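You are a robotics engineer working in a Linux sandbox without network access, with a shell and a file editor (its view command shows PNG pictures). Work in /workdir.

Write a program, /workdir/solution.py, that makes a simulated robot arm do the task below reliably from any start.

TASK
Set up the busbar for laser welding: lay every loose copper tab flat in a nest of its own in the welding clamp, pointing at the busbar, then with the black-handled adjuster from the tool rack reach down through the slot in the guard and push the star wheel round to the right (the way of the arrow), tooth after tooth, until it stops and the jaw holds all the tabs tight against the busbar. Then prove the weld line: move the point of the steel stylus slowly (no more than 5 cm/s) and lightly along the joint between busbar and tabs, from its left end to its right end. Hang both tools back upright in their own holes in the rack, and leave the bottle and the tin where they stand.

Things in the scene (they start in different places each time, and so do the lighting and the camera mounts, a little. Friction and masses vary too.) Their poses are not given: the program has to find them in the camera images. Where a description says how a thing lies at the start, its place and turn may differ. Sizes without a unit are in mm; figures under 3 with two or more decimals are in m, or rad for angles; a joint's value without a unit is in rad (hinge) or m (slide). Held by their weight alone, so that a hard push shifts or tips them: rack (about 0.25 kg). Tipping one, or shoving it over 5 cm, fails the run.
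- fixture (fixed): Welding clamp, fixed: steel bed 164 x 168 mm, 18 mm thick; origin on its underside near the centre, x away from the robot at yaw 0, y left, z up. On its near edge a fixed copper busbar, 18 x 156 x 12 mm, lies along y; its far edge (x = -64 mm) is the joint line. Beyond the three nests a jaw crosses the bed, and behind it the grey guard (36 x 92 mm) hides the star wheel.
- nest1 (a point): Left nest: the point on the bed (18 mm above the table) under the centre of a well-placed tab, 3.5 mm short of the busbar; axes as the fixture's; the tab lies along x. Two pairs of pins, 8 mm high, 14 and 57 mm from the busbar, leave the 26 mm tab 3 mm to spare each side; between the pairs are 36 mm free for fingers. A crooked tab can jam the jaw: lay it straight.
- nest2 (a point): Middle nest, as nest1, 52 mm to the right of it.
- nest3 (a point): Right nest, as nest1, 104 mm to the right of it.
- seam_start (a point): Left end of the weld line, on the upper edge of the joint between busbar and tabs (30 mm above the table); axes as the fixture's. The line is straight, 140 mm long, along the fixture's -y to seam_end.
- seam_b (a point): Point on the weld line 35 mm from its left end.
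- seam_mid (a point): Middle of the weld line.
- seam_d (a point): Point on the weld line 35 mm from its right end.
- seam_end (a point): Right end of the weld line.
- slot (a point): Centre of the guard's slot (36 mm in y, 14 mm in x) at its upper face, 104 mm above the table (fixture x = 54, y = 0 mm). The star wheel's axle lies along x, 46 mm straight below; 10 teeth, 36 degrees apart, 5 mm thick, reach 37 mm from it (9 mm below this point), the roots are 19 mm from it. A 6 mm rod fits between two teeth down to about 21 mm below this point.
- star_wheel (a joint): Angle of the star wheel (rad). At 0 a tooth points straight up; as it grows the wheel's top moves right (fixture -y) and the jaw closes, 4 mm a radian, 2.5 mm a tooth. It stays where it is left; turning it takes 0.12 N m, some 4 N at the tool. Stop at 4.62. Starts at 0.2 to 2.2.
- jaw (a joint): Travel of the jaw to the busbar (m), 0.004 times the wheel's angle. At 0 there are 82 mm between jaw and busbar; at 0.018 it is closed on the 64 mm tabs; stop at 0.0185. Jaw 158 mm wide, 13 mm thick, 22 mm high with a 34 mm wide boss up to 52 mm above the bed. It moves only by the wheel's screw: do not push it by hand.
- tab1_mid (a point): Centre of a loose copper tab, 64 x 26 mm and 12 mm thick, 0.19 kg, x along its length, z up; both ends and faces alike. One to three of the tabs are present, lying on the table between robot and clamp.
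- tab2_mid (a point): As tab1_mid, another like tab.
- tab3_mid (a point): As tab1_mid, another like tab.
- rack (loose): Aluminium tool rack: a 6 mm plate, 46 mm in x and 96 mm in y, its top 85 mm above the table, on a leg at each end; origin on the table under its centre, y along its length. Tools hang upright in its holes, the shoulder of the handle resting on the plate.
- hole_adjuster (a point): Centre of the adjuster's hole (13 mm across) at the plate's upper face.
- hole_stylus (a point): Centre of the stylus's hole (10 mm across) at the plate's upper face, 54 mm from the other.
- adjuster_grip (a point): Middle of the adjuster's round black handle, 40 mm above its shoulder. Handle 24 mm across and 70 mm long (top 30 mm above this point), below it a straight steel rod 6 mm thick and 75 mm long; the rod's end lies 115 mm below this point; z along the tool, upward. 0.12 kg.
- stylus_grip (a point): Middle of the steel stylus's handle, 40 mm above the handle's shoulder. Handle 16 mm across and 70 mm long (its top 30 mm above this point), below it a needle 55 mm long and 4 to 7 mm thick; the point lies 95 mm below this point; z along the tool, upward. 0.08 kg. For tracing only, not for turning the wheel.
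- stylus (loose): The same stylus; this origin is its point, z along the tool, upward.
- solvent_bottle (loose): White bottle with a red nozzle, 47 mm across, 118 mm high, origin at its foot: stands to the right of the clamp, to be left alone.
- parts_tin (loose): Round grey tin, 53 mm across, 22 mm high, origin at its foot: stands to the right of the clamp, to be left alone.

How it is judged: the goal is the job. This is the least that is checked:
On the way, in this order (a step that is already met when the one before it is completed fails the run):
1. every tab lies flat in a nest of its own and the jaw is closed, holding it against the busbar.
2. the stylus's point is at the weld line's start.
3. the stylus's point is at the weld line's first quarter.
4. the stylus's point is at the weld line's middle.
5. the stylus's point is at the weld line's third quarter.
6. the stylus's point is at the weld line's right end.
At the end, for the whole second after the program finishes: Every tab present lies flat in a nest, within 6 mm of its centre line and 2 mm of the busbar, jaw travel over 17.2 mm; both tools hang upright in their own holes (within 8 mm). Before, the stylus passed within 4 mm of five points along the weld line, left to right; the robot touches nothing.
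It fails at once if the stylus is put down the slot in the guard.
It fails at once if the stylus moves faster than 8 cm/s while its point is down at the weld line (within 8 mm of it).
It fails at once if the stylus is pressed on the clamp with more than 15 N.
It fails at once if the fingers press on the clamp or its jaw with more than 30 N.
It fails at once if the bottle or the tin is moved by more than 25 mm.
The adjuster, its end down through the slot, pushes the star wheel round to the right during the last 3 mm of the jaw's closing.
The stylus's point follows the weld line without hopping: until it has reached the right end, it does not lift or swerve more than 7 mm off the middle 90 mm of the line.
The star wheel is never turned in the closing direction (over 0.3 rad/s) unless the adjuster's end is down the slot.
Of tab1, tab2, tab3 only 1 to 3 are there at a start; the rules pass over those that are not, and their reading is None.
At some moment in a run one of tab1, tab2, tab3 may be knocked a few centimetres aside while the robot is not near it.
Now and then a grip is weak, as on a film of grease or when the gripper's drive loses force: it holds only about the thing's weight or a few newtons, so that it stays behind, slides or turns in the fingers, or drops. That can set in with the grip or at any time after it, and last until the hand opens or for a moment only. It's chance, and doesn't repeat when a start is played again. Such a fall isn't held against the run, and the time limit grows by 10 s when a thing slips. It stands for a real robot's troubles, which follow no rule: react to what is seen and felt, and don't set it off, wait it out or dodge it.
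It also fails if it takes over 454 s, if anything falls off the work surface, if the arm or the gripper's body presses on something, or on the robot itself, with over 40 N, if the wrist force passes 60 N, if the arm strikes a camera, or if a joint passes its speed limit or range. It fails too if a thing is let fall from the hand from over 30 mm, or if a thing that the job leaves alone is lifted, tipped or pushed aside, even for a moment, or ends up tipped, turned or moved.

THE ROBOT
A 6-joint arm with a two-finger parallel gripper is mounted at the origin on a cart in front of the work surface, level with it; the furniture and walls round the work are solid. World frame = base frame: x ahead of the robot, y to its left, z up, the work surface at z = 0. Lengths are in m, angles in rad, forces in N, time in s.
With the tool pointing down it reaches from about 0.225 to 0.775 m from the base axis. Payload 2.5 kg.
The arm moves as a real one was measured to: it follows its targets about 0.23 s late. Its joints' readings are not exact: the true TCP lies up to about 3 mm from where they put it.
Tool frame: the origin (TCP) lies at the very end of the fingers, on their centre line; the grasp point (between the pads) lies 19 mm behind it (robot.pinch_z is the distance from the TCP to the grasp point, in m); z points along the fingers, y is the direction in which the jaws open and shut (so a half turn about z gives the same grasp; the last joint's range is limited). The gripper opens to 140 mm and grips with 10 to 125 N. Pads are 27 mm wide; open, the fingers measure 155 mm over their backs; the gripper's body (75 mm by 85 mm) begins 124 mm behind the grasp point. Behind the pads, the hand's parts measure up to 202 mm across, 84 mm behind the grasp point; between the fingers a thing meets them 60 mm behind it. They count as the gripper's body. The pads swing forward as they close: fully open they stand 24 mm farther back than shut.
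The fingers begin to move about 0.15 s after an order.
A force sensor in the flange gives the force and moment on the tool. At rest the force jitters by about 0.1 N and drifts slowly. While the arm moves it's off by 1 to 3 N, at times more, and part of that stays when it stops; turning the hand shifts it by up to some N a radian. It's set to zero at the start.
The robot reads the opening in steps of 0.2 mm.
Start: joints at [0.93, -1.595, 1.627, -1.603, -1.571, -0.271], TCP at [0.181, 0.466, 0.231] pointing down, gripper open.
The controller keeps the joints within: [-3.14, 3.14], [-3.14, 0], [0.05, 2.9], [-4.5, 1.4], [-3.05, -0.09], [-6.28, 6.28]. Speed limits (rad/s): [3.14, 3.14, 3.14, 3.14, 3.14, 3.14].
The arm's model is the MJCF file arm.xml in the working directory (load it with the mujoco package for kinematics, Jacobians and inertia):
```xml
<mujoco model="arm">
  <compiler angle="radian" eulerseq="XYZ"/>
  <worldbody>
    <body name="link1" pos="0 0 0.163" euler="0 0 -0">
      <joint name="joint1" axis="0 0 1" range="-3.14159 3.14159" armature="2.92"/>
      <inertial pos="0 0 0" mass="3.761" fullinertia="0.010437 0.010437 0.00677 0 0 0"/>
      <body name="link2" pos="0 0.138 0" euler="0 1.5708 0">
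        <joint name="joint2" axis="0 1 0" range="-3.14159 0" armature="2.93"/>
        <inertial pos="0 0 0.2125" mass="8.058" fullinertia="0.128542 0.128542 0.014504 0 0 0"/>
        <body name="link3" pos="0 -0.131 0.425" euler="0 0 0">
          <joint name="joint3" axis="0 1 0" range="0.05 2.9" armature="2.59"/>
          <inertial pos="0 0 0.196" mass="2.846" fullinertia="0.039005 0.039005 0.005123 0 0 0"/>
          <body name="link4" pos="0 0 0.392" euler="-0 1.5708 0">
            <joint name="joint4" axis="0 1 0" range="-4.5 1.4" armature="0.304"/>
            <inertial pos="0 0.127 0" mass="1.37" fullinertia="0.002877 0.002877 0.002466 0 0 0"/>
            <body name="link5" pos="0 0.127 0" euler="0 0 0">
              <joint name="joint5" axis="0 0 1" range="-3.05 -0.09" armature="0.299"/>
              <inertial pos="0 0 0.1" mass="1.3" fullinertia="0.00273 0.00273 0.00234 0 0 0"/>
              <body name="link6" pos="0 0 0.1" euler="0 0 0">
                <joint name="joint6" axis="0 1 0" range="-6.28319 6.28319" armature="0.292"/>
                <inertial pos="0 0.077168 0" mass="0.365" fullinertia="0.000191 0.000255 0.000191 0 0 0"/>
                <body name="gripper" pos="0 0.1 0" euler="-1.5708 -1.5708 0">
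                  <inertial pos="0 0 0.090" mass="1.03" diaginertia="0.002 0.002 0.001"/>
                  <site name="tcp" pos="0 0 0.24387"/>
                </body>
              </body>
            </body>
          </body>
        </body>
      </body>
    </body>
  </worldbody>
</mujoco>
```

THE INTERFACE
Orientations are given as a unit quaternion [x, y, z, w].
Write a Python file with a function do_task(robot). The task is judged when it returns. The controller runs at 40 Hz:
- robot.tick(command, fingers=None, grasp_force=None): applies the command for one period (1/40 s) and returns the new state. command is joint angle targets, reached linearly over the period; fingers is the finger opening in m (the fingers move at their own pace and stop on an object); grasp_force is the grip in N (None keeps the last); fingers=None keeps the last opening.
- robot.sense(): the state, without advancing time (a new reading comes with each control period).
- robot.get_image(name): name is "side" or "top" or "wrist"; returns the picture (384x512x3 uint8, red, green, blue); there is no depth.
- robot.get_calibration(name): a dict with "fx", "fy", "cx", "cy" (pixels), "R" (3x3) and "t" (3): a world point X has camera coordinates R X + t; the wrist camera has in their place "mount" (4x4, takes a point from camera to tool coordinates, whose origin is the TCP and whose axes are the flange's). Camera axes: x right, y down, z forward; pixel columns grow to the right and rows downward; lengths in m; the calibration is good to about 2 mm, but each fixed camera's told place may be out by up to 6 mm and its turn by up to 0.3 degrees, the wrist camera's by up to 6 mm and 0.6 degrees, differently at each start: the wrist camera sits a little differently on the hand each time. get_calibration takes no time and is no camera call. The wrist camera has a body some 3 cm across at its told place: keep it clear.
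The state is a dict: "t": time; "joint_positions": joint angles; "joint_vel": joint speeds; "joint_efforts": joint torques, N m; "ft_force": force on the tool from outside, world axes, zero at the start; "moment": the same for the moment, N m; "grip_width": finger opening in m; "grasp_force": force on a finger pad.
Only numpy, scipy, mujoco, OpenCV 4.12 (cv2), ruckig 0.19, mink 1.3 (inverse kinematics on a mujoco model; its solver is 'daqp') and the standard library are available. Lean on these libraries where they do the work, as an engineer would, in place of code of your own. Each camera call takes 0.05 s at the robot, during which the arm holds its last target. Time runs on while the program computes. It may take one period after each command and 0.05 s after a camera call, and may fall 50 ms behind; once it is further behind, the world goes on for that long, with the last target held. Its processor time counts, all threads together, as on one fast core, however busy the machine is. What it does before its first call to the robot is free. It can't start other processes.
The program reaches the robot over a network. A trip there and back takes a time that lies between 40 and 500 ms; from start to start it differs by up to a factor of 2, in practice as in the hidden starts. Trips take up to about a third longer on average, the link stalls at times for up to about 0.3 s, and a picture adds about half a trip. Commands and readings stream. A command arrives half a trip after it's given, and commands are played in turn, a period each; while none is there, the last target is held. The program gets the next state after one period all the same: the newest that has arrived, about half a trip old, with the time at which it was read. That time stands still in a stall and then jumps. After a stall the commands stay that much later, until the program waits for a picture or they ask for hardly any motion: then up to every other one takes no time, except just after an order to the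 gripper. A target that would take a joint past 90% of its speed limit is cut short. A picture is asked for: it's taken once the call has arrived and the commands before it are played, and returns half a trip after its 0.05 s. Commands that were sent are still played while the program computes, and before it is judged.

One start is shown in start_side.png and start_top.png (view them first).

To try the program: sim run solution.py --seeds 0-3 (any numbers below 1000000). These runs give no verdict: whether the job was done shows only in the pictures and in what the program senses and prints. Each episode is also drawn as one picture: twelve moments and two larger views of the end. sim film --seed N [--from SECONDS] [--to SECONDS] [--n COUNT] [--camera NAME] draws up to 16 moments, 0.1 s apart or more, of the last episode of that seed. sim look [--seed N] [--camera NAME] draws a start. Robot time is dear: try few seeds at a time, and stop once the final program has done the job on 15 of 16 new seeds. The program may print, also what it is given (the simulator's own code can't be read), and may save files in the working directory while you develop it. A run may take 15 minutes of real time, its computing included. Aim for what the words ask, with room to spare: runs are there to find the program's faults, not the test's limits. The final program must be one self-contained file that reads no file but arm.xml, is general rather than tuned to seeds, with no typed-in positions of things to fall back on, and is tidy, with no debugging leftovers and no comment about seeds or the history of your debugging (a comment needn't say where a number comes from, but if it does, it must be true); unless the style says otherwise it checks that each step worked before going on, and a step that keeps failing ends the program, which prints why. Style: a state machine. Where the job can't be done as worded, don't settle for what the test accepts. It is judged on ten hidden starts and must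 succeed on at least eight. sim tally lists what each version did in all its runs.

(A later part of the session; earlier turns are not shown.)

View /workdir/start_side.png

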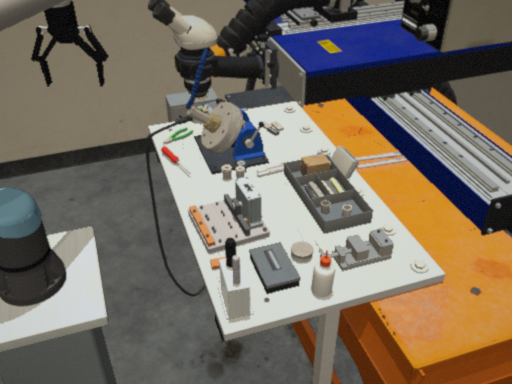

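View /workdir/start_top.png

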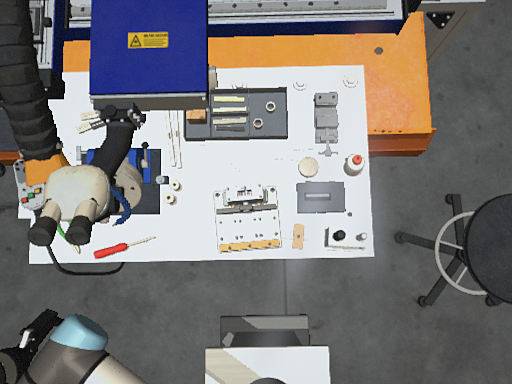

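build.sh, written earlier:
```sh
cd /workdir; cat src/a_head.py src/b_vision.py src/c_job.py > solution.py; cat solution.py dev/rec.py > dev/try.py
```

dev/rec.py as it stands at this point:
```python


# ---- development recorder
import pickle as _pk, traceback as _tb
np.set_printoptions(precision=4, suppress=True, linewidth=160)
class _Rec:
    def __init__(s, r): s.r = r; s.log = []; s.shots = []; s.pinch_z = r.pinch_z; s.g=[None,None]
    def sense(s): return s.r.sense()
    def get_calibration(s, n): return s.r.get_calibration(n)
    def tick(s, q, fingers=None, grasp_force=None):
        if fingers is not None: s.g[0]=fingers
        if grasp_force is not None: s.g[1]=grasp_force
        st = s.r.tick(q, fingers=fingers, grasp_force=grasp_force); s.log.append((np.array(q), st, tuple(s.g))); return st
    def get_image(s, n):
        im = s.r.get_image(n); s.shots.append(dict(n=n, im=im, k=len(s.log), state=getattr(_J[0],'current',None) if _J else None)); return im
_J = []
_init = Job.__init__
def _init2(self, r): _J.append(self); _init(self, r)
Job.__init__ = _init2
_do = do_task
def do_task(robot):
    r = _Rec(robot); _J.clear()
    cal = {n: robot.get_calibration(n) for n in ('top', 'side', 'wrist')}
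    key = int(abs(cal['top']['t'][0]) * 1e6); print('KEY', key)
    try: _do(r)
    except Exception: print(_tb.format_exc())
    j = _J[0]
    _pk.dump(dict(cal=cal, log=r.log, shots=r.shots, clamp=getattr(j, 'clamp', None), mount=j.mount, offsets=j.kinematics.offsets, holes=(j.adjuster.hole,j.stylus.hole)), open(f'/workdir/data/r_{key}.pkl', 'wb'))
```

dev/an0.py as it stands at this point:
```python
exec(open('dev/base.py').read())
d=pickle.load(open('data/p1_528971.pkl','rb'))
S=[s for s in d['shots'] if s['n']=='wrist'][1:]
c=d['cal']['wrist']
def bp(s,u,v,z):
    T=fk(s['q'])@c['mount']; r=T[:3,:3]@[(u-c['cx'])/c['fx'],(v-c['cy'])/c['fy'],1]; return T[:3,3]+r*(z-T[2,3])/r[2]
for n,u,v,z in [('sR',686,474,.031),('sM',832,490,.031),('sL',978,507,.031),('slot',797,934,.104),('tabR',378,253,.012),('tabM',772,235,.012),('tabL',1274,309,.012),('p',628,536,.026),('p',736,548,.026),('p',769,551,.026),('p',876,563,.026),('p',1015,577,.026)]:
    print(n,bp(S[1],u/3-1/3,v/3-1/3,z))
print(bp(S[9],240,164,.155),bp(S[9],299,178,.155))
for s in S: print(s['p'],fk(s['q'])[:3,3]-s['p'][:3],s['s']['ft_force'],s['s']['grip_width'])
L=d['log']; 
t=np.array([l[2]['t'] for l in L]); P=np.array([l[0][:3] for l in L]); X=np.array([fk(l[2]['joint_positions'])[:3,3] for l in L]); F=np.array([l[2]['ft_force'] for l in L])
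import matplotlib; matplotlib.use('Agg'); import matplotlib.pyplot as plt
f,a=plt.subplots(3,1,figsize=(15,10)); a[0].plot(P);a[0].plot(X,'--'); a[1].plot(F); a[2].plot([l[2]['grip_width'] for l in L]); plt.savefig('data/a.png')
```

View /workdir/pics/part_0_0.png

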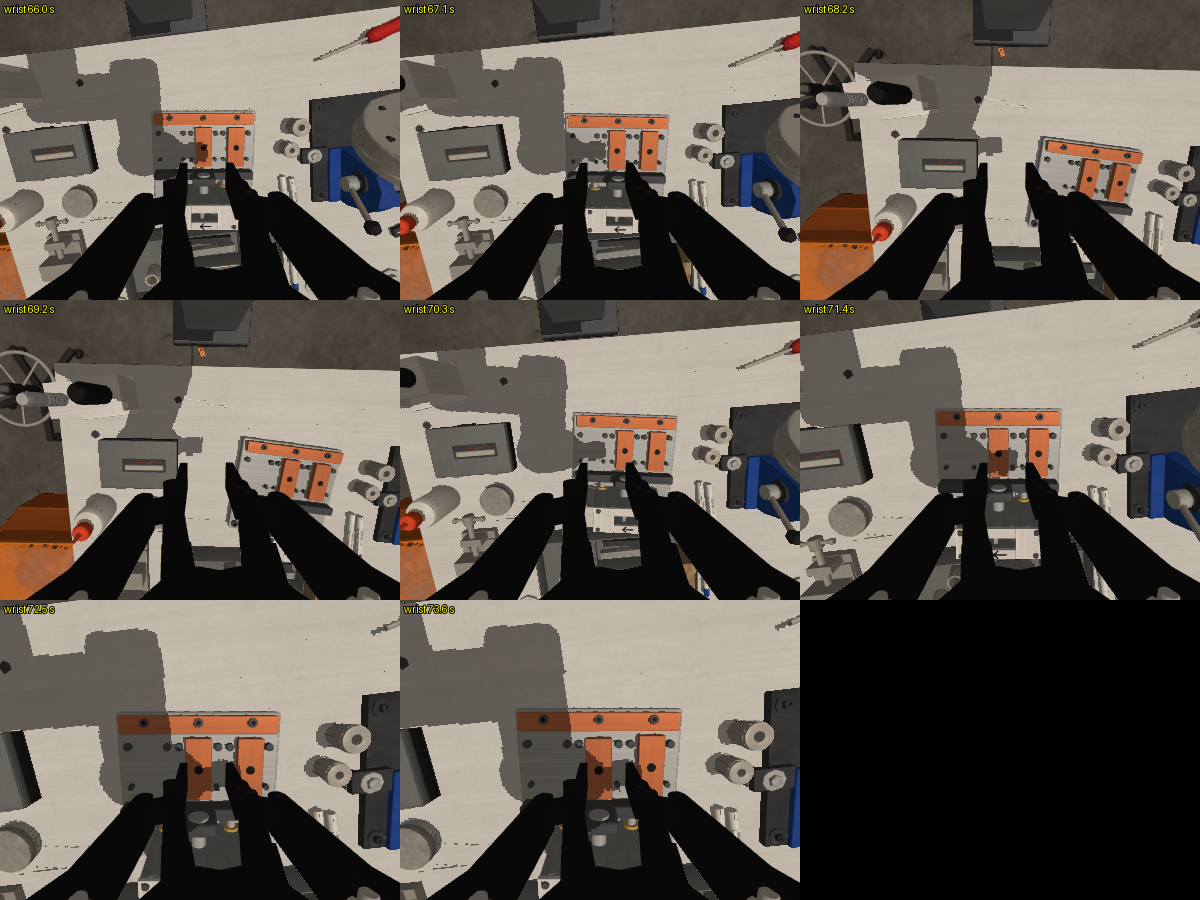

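```bash
cd /workdir; sim film --seed 0 --from 52 --to 67 --n 16 --camera side
```

```text
picture: /workdir/pics/part_1_0.png
```

View /workdir/pics/part_1_0.png

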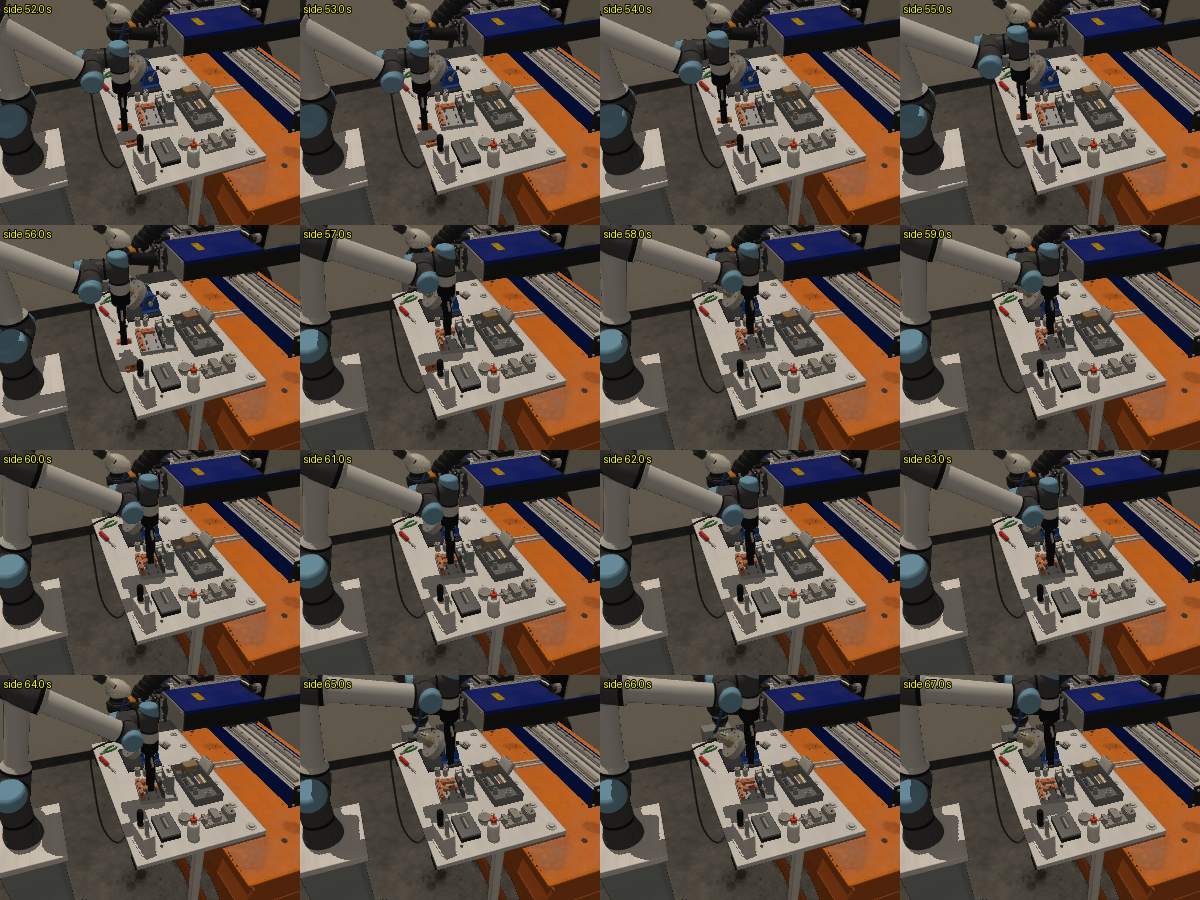

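```bash
cd /workdir; sim film --seed 0 --from 56.8 --to 58.3 --n 12 --camera side
```

View /workdir/pics/part_2_0.png

```text
picture: /workdir/pics/part_2_0.png
```

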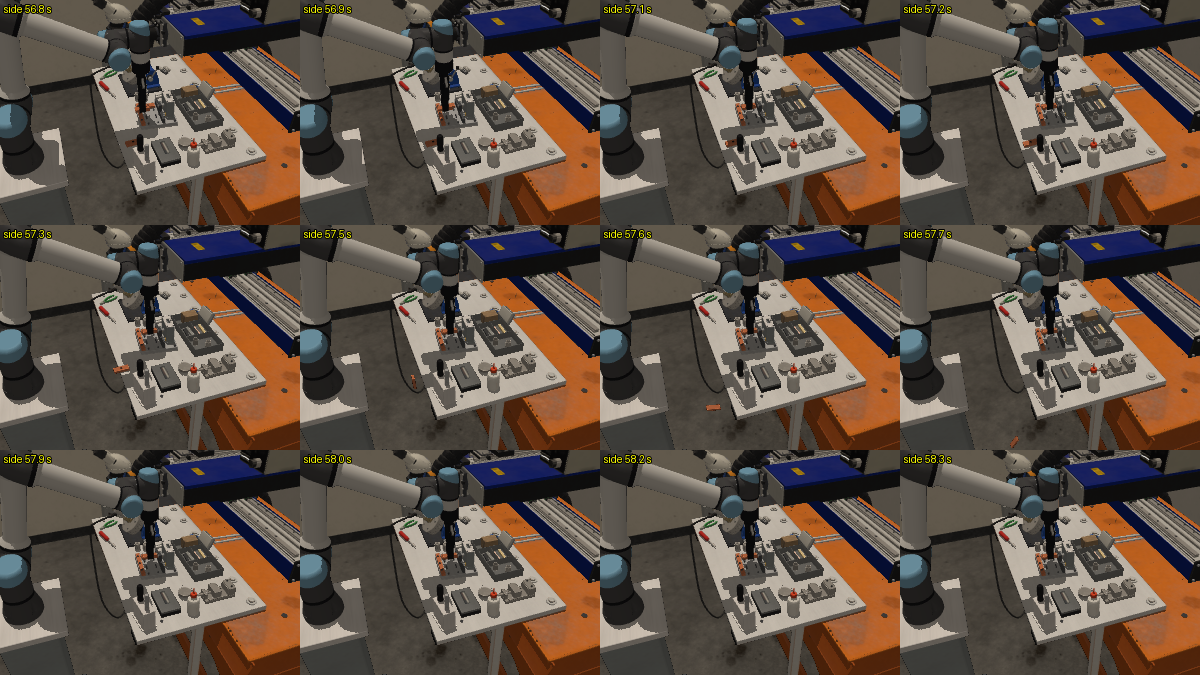

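```bash
cd /workdir; python3 - <<'E'
s=open('dev/rec.py').read()
a=s.index("    try: _do(r)")
s=s[:a]+'''    import time; w0=time.time(); c0=time.process_time()
    try: _do(r)
    except Exception: print(_tb.format_exc())
    finally:
        j = _J[0]; print('wall', round(time.time()-w0), 'cpu', round(time.process_time()-c0))
        _pk.dump(dict(cal=cal, log=r.log, shots=r.shots, clamp=getattr(j, 'clamp', None), mount=j.mount, offsets=j.kinematics.offsets, holes=(j.adjuster.hole,j.stylus.hole)), open(f'/workdir/data/r_{key}.pkl', 'wb'))
'''
open('dev/rec.py','w').write(s)
E
sh dev/build.sh; time sim run dev/try.py --seeds 2
```

```text
seed 2: ran (224.32 s, 0.98 s of it while the program computed)
  peaks (forces smoothed over 0.04 s; joint_speed as a share of its limit): {'wrist_N': 16.42, 'joint_speed': 0.49}
  printed:
    KEY 33644
      15.8 s  [0.5516 0.0271] -0.11300896848085597 [ 0.0753 -0.0063 -0.2222] [ 0.     -0.007  -0.0003  0.0055 -0.0016  0.    ] 0.1746390657602177 jaw 0.005999999999999998
    [(array([0.442 , 0.1933]), np.float64(1.0))]
    None
      28.7 s  width 0.024888 20.239723026752472 [-0.0547 -0.2206  1.8956]
    None [-0.4949  0.0438  0.2062]
    [-27.9953  51.5805] -0.000513682191478182 1.0
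      48.8 s  [ 0.4386 -0.1656] 0.9736741185188293 [ 0.4236 -0.2173] 0.808795154094696 0.05388306284144753
    None
      54.7 s  width 0.023424 18.052786588668823 [-0.4319  0.3859  0.9061]
      68.7 s  jaw 0.006099999999999999
      82.4 s  push False [0.358  3.8704 0.8818]
      85.7 s  jaw 0.007599999999999998
      95.5 s  push False [0.0004 4.5152 1.9974]
      98.7 s  jaw 0.009999999999999998
     108.5 s  push False [0.7069 5.2173 1.573 ]
     111.8 s  jaw 0.012499999999999997
     121.6 s  push False [-0.2361  4.3658  2.0924]
     124.8 s  jaw 0.015299999999999998
     134.6 s  push False [0.2055 4.7566 1.8628]
     137.7 s  jaw 0.017999999999999995
     144.4 s  push True [ 1.761  14.6041  1.3682]
     146.9 s  jaw 0.018399999999999996
    None [-0.0535  0.3588 -0.3271]
    None
     166.5 s  width 0.015372 18.638094663619995 [0.3195 0.1052 1.5076]
     190.9 s  touch 0.0001745355104078028
     206.9 s  end -9.270135515035591e-05
    None [ 0.4645  0.0765 -0.5707]
    wall 384 cpu 13
seed 2 drawn, picture: /workdir/pics/film_6_2.png
1 run

real	6m38.439s
user	0m0.059s
sys	0m0.025s
```

```bash
cd /workdir; cat > dev/a.py <<'E'
exec(open('dev/load.py').read())
d,V=load(33644); print(len(V))
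sheet(V[6:],'data/m.png',(176,130,336,340),2,6)
traces(d,66,148,'data/a.png'); traces(d,180,210,'data/b.png')
E
python3 dev/a.py
```

View /workdir/data/m.png

View /workdir/data/a.png

View /workdir/data/b.png

View /workdir/pics/film_6_2.png

```text
36
```

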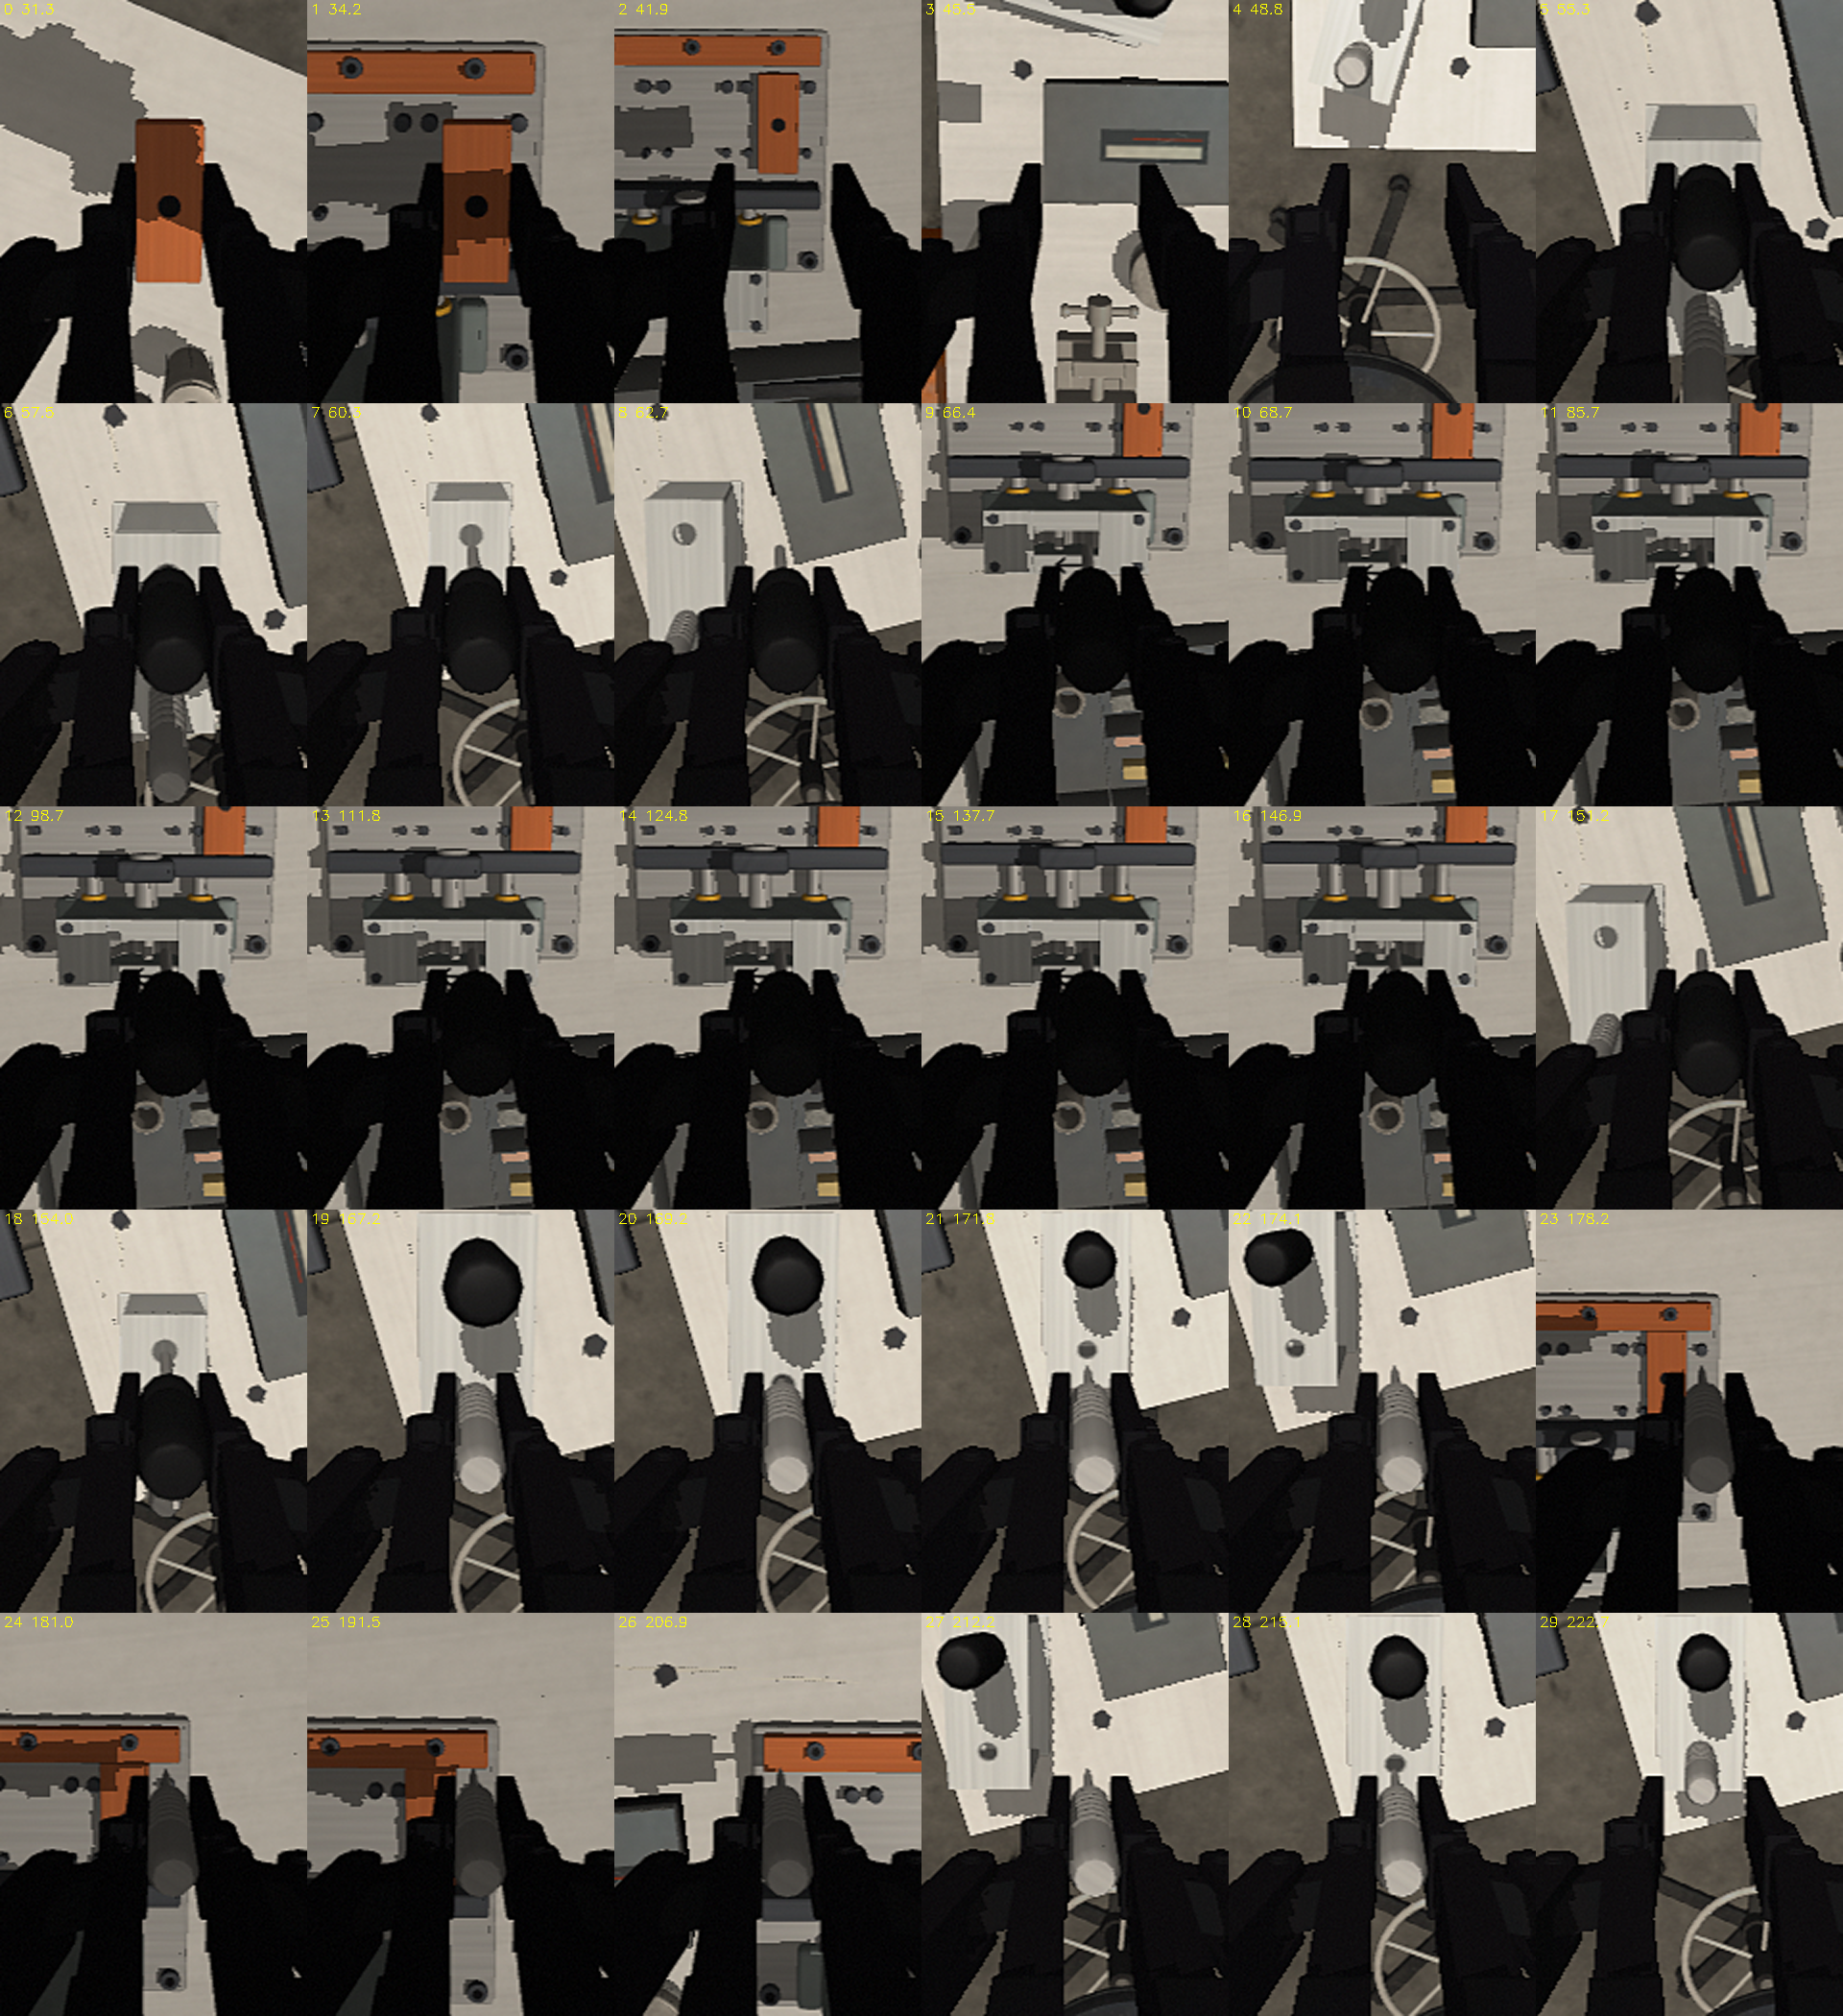

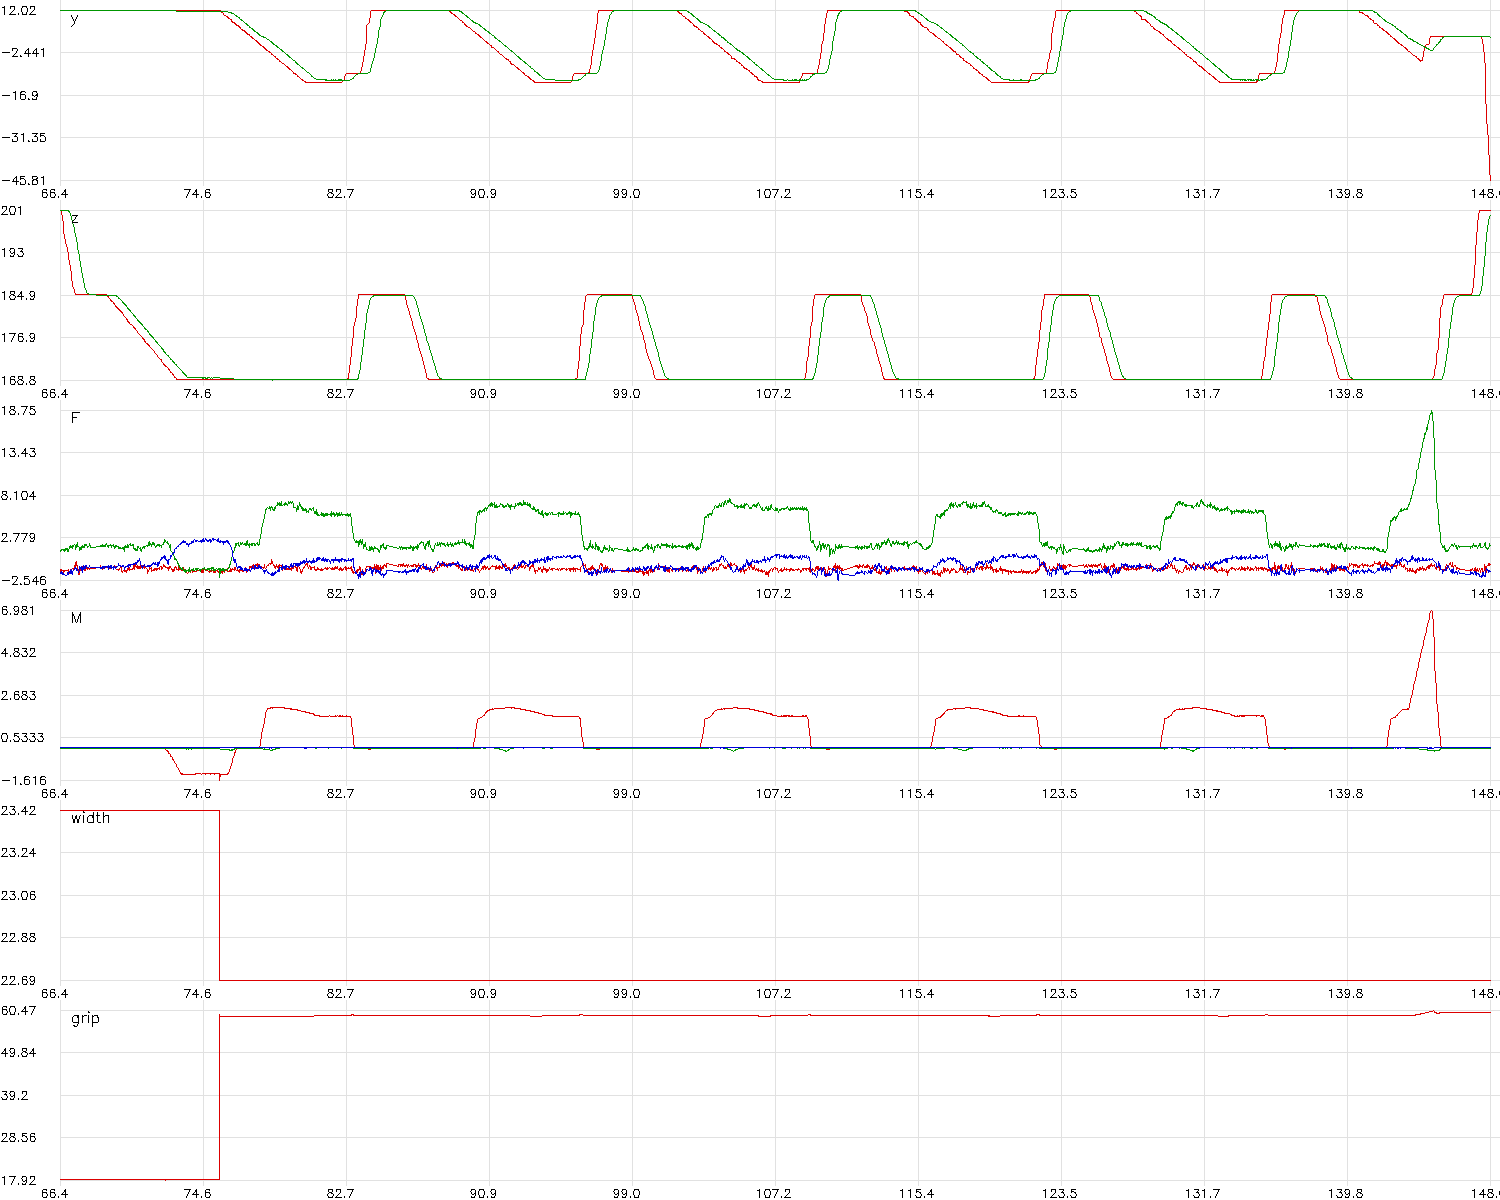

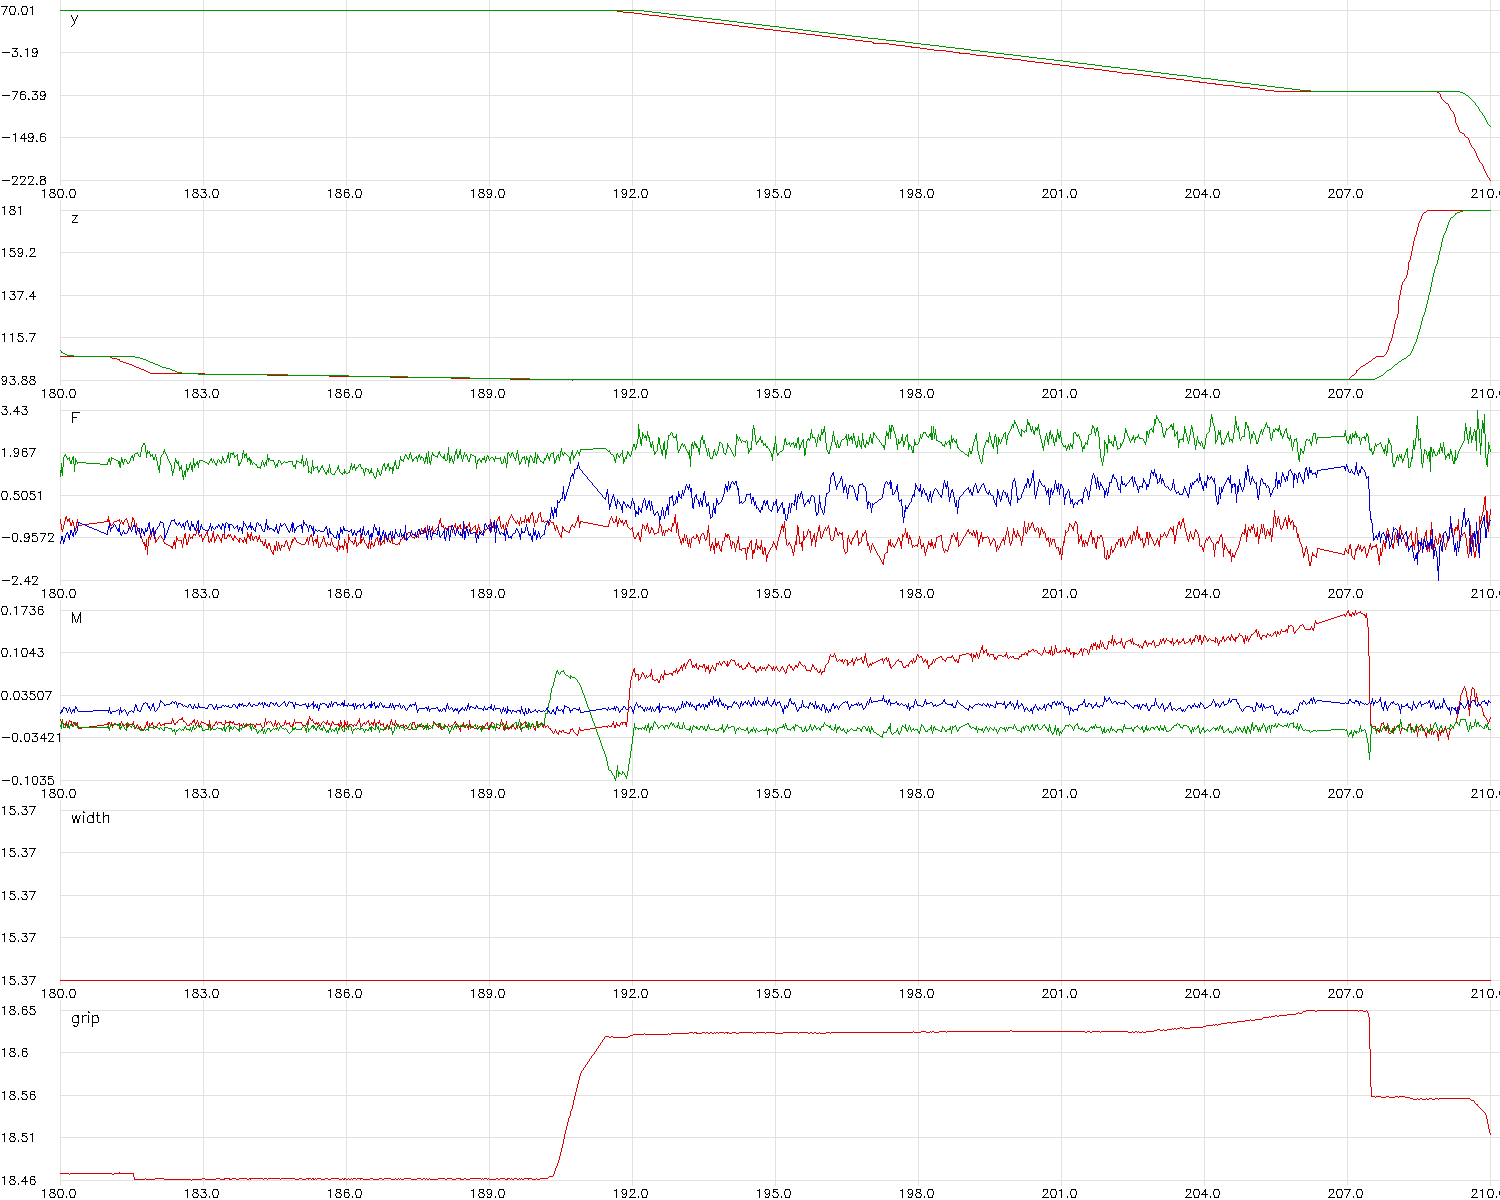

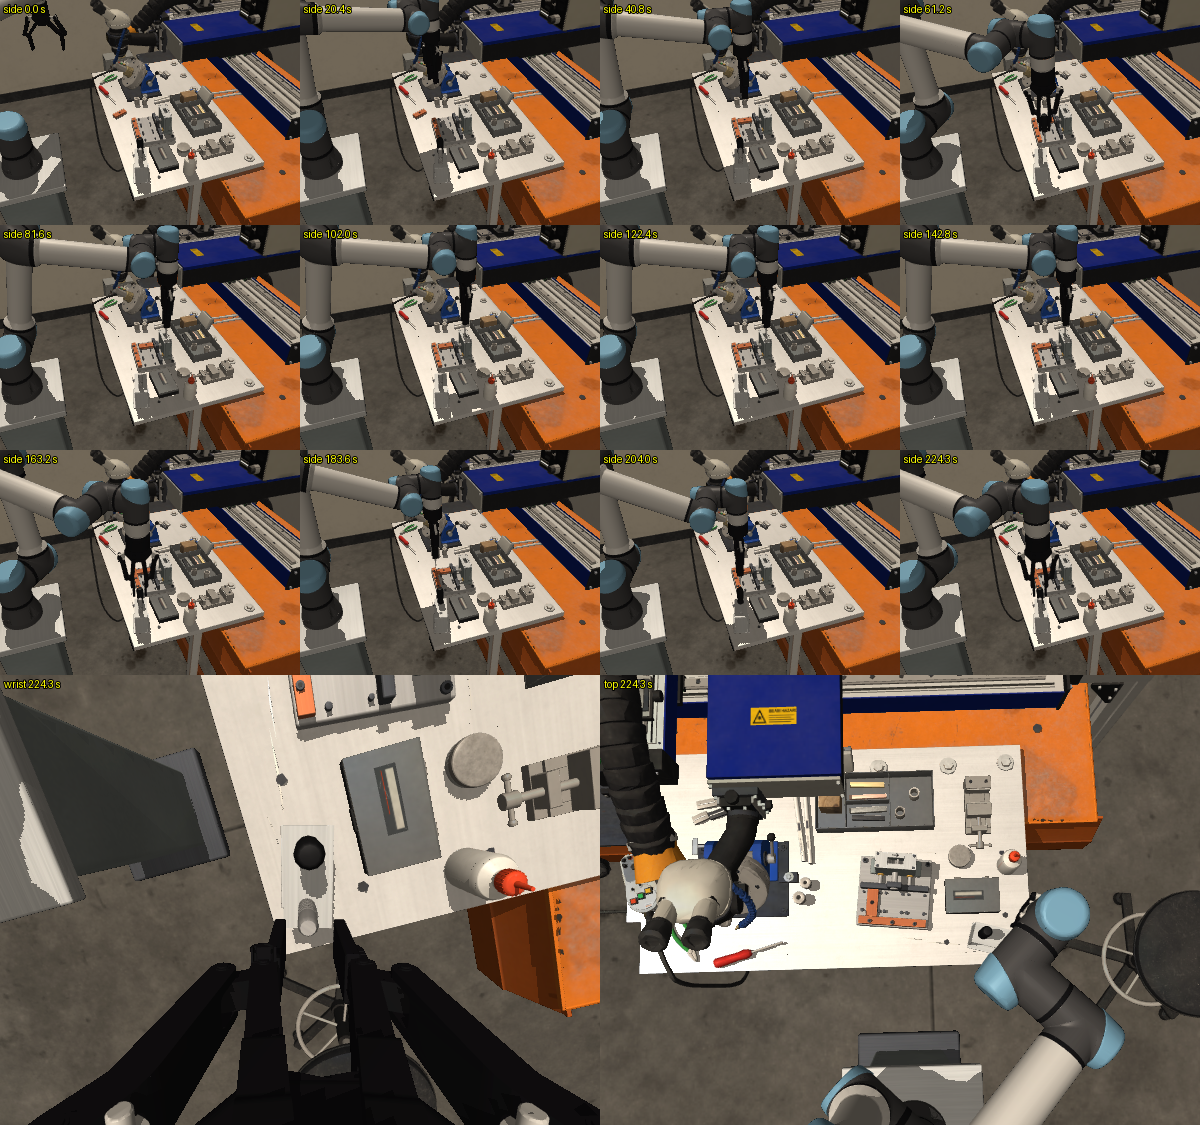

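```bash
cd /workdir; cat src/a_head.py src/b_vision.py src/c_job.py > dev/p3.py; cat >> dev/p3.py <<'E'
def run(self):
        arm = self.arm
        c = self.robot.get_calibration("top")
        E = np.eye(4); E[:3, :3] = c["R"]; E[:3, 3] = c["t"]
        top = View(self.robot.get_image("top"), c, np.linalg.inv(E))
        rough = rough_clamp(top); adj = rough_adjuster(top)
        arm.move(down((0.32, 0.17, 0.23), 0.6), 0.4)
        views = [self.look_from(apply(rough, (x, y, 0))[:2], z, yaw_of(rough) + yaw) for x, y, z, yaw in
                 ((0.0, 0, 0.17, 0), (-0.01, 0.02, 0.12, np.pi / 2), (-0.01, -0.02, 0.12, 1.45 * np.pi), (-0.02, 0, 0.12, np.pi))]
        self.clamp, self.mount, self.kinematics.offsets, misfit = calibrate(views, self.kinematics, self.mount, rough)
        self.say(f"{self.clamp[:2, 3]} {yaw_of(self.clamp)} {self.mount[:3,3]} {self.kinematics.offsets} {misfit} jaw {jaw_travel(views[-1], self.clamp)}")
        arm.fingers(0.0, 15, wait=False)
        P=lambda h:self.over_clamp(NEST_X,0,BED_Z+h)
        arm.move(P(0.1)); arm.move(P(0.005),0.1); arm.tare()
        hit=arm.guarded(P(-0.004),0.0006,lambda:arm.force()[2]>1.5)
        print('TOUCH',(hit[2,3]-BED_Z)*1000,'raw',(self.kinematics.forward(arm.joints,np.zeros(6))[2,3]-BED_Z)*1000)
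        arm.move(P(0.02))
Job.run=run
E
cat dev/rec.py >> dev/p3.py; time sim run dev/p3.py --seeds 2,5,6,8
```

```text
seed 2: ran (25.32 s, 0.28 s of it while the program computed)
  peaks (forces smoothed over 0.04 s; joint_speed as a share of its limit): {'wrist_N': 7.26, 'joint_speed': 0.5}
  printed:
    KEY 33644
      15.5 s  [0.5516 0.0271] -0.11200915056334121 [ 0.0753 -0.0064 -0.2222] [ 0.     -0.0072 -0.0002  0.0054 -0.0015  0.    ] 0.17685237743184956 jaw 0.005899999999999999
    TOUCH 3.035983959676844 raw -0.19514133097835173
    wall 37 cpu 2
seed 5: ran (31.45 s, 0.47 s of it while the program computed)
  peaks (forces smoothed over 0.04 s; joint_speed as a share of its limit): {'wrist_N': 6.6, 'joint_speed': 0.48}
  printed:
    KEY 24630
      15.3 s  [0.5869 0.0518] -0.06333445435489986 [ 0.0672 -0.0076 -0.2279] [ 0.     -0.0001  0.0013  0.0004 -0.0036  0.    ] 0.1754482346420616 jaw 0.0033999999999999985
    TOUCH -0.7733613324224925 raw -0.2134860018541268
    wall 43 cpu 2
seed 6: ran (29.8 s, 0.41 s of it while the program computed)
  peaks (forces smoothed over 0.04 s; joint_speed as a share of its limit): {'wrist_N': 6.34, 'joint_speed': 0.49}
  printed:
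    KEY 4513
      15.4 s  [0.5553 0.0246] -0.036980366296952734 [ 0.0715 -0.008  -0.2201] [ 0.     -0.0015  0.0005  0.0009 -0.0021  0.    ] 0.058791964350902504 jaw 0.003099999999999999
    TOUCH 0.26529865796952323 raw -0.21216345448692164
    wall 40 cpu 2
seed 8: ran (29.88 s, 0.4 s of it while the program computed)
  peaks (forces smoothed over 0.04 s; joint_speed as a share of its limit): {'wrist_N': 6.52, 'joint_speed': 0.49}
  printed:
    KEY 21176
      15.4 s  [0.5609 0.0759] 0.05174550303424661 [ 0.0726 -0.0034 -0.2233] [ 0.     -0.0017  0.0004  0.0027 -0.003   0.    ] 0.16555641505630092 jaw 0.006799999999999998
    TOUCH 0.20882214274849098 raw -0.21867526448650365
    wall 40 cpu 2
seed 2 drawn, picture: /workdir/pics/film_10_2.png
seed 5 drawn, picture: /workdir/pics/film_10_5.png
seed 6 drawn, picture: /workdir/pics/film_10_6.png
seed 8 drawn, picture: /workdir/pics/film_10_8.png
4 run

real	1m10.024s
user	0m0.052s
sys	0m0.024s
```

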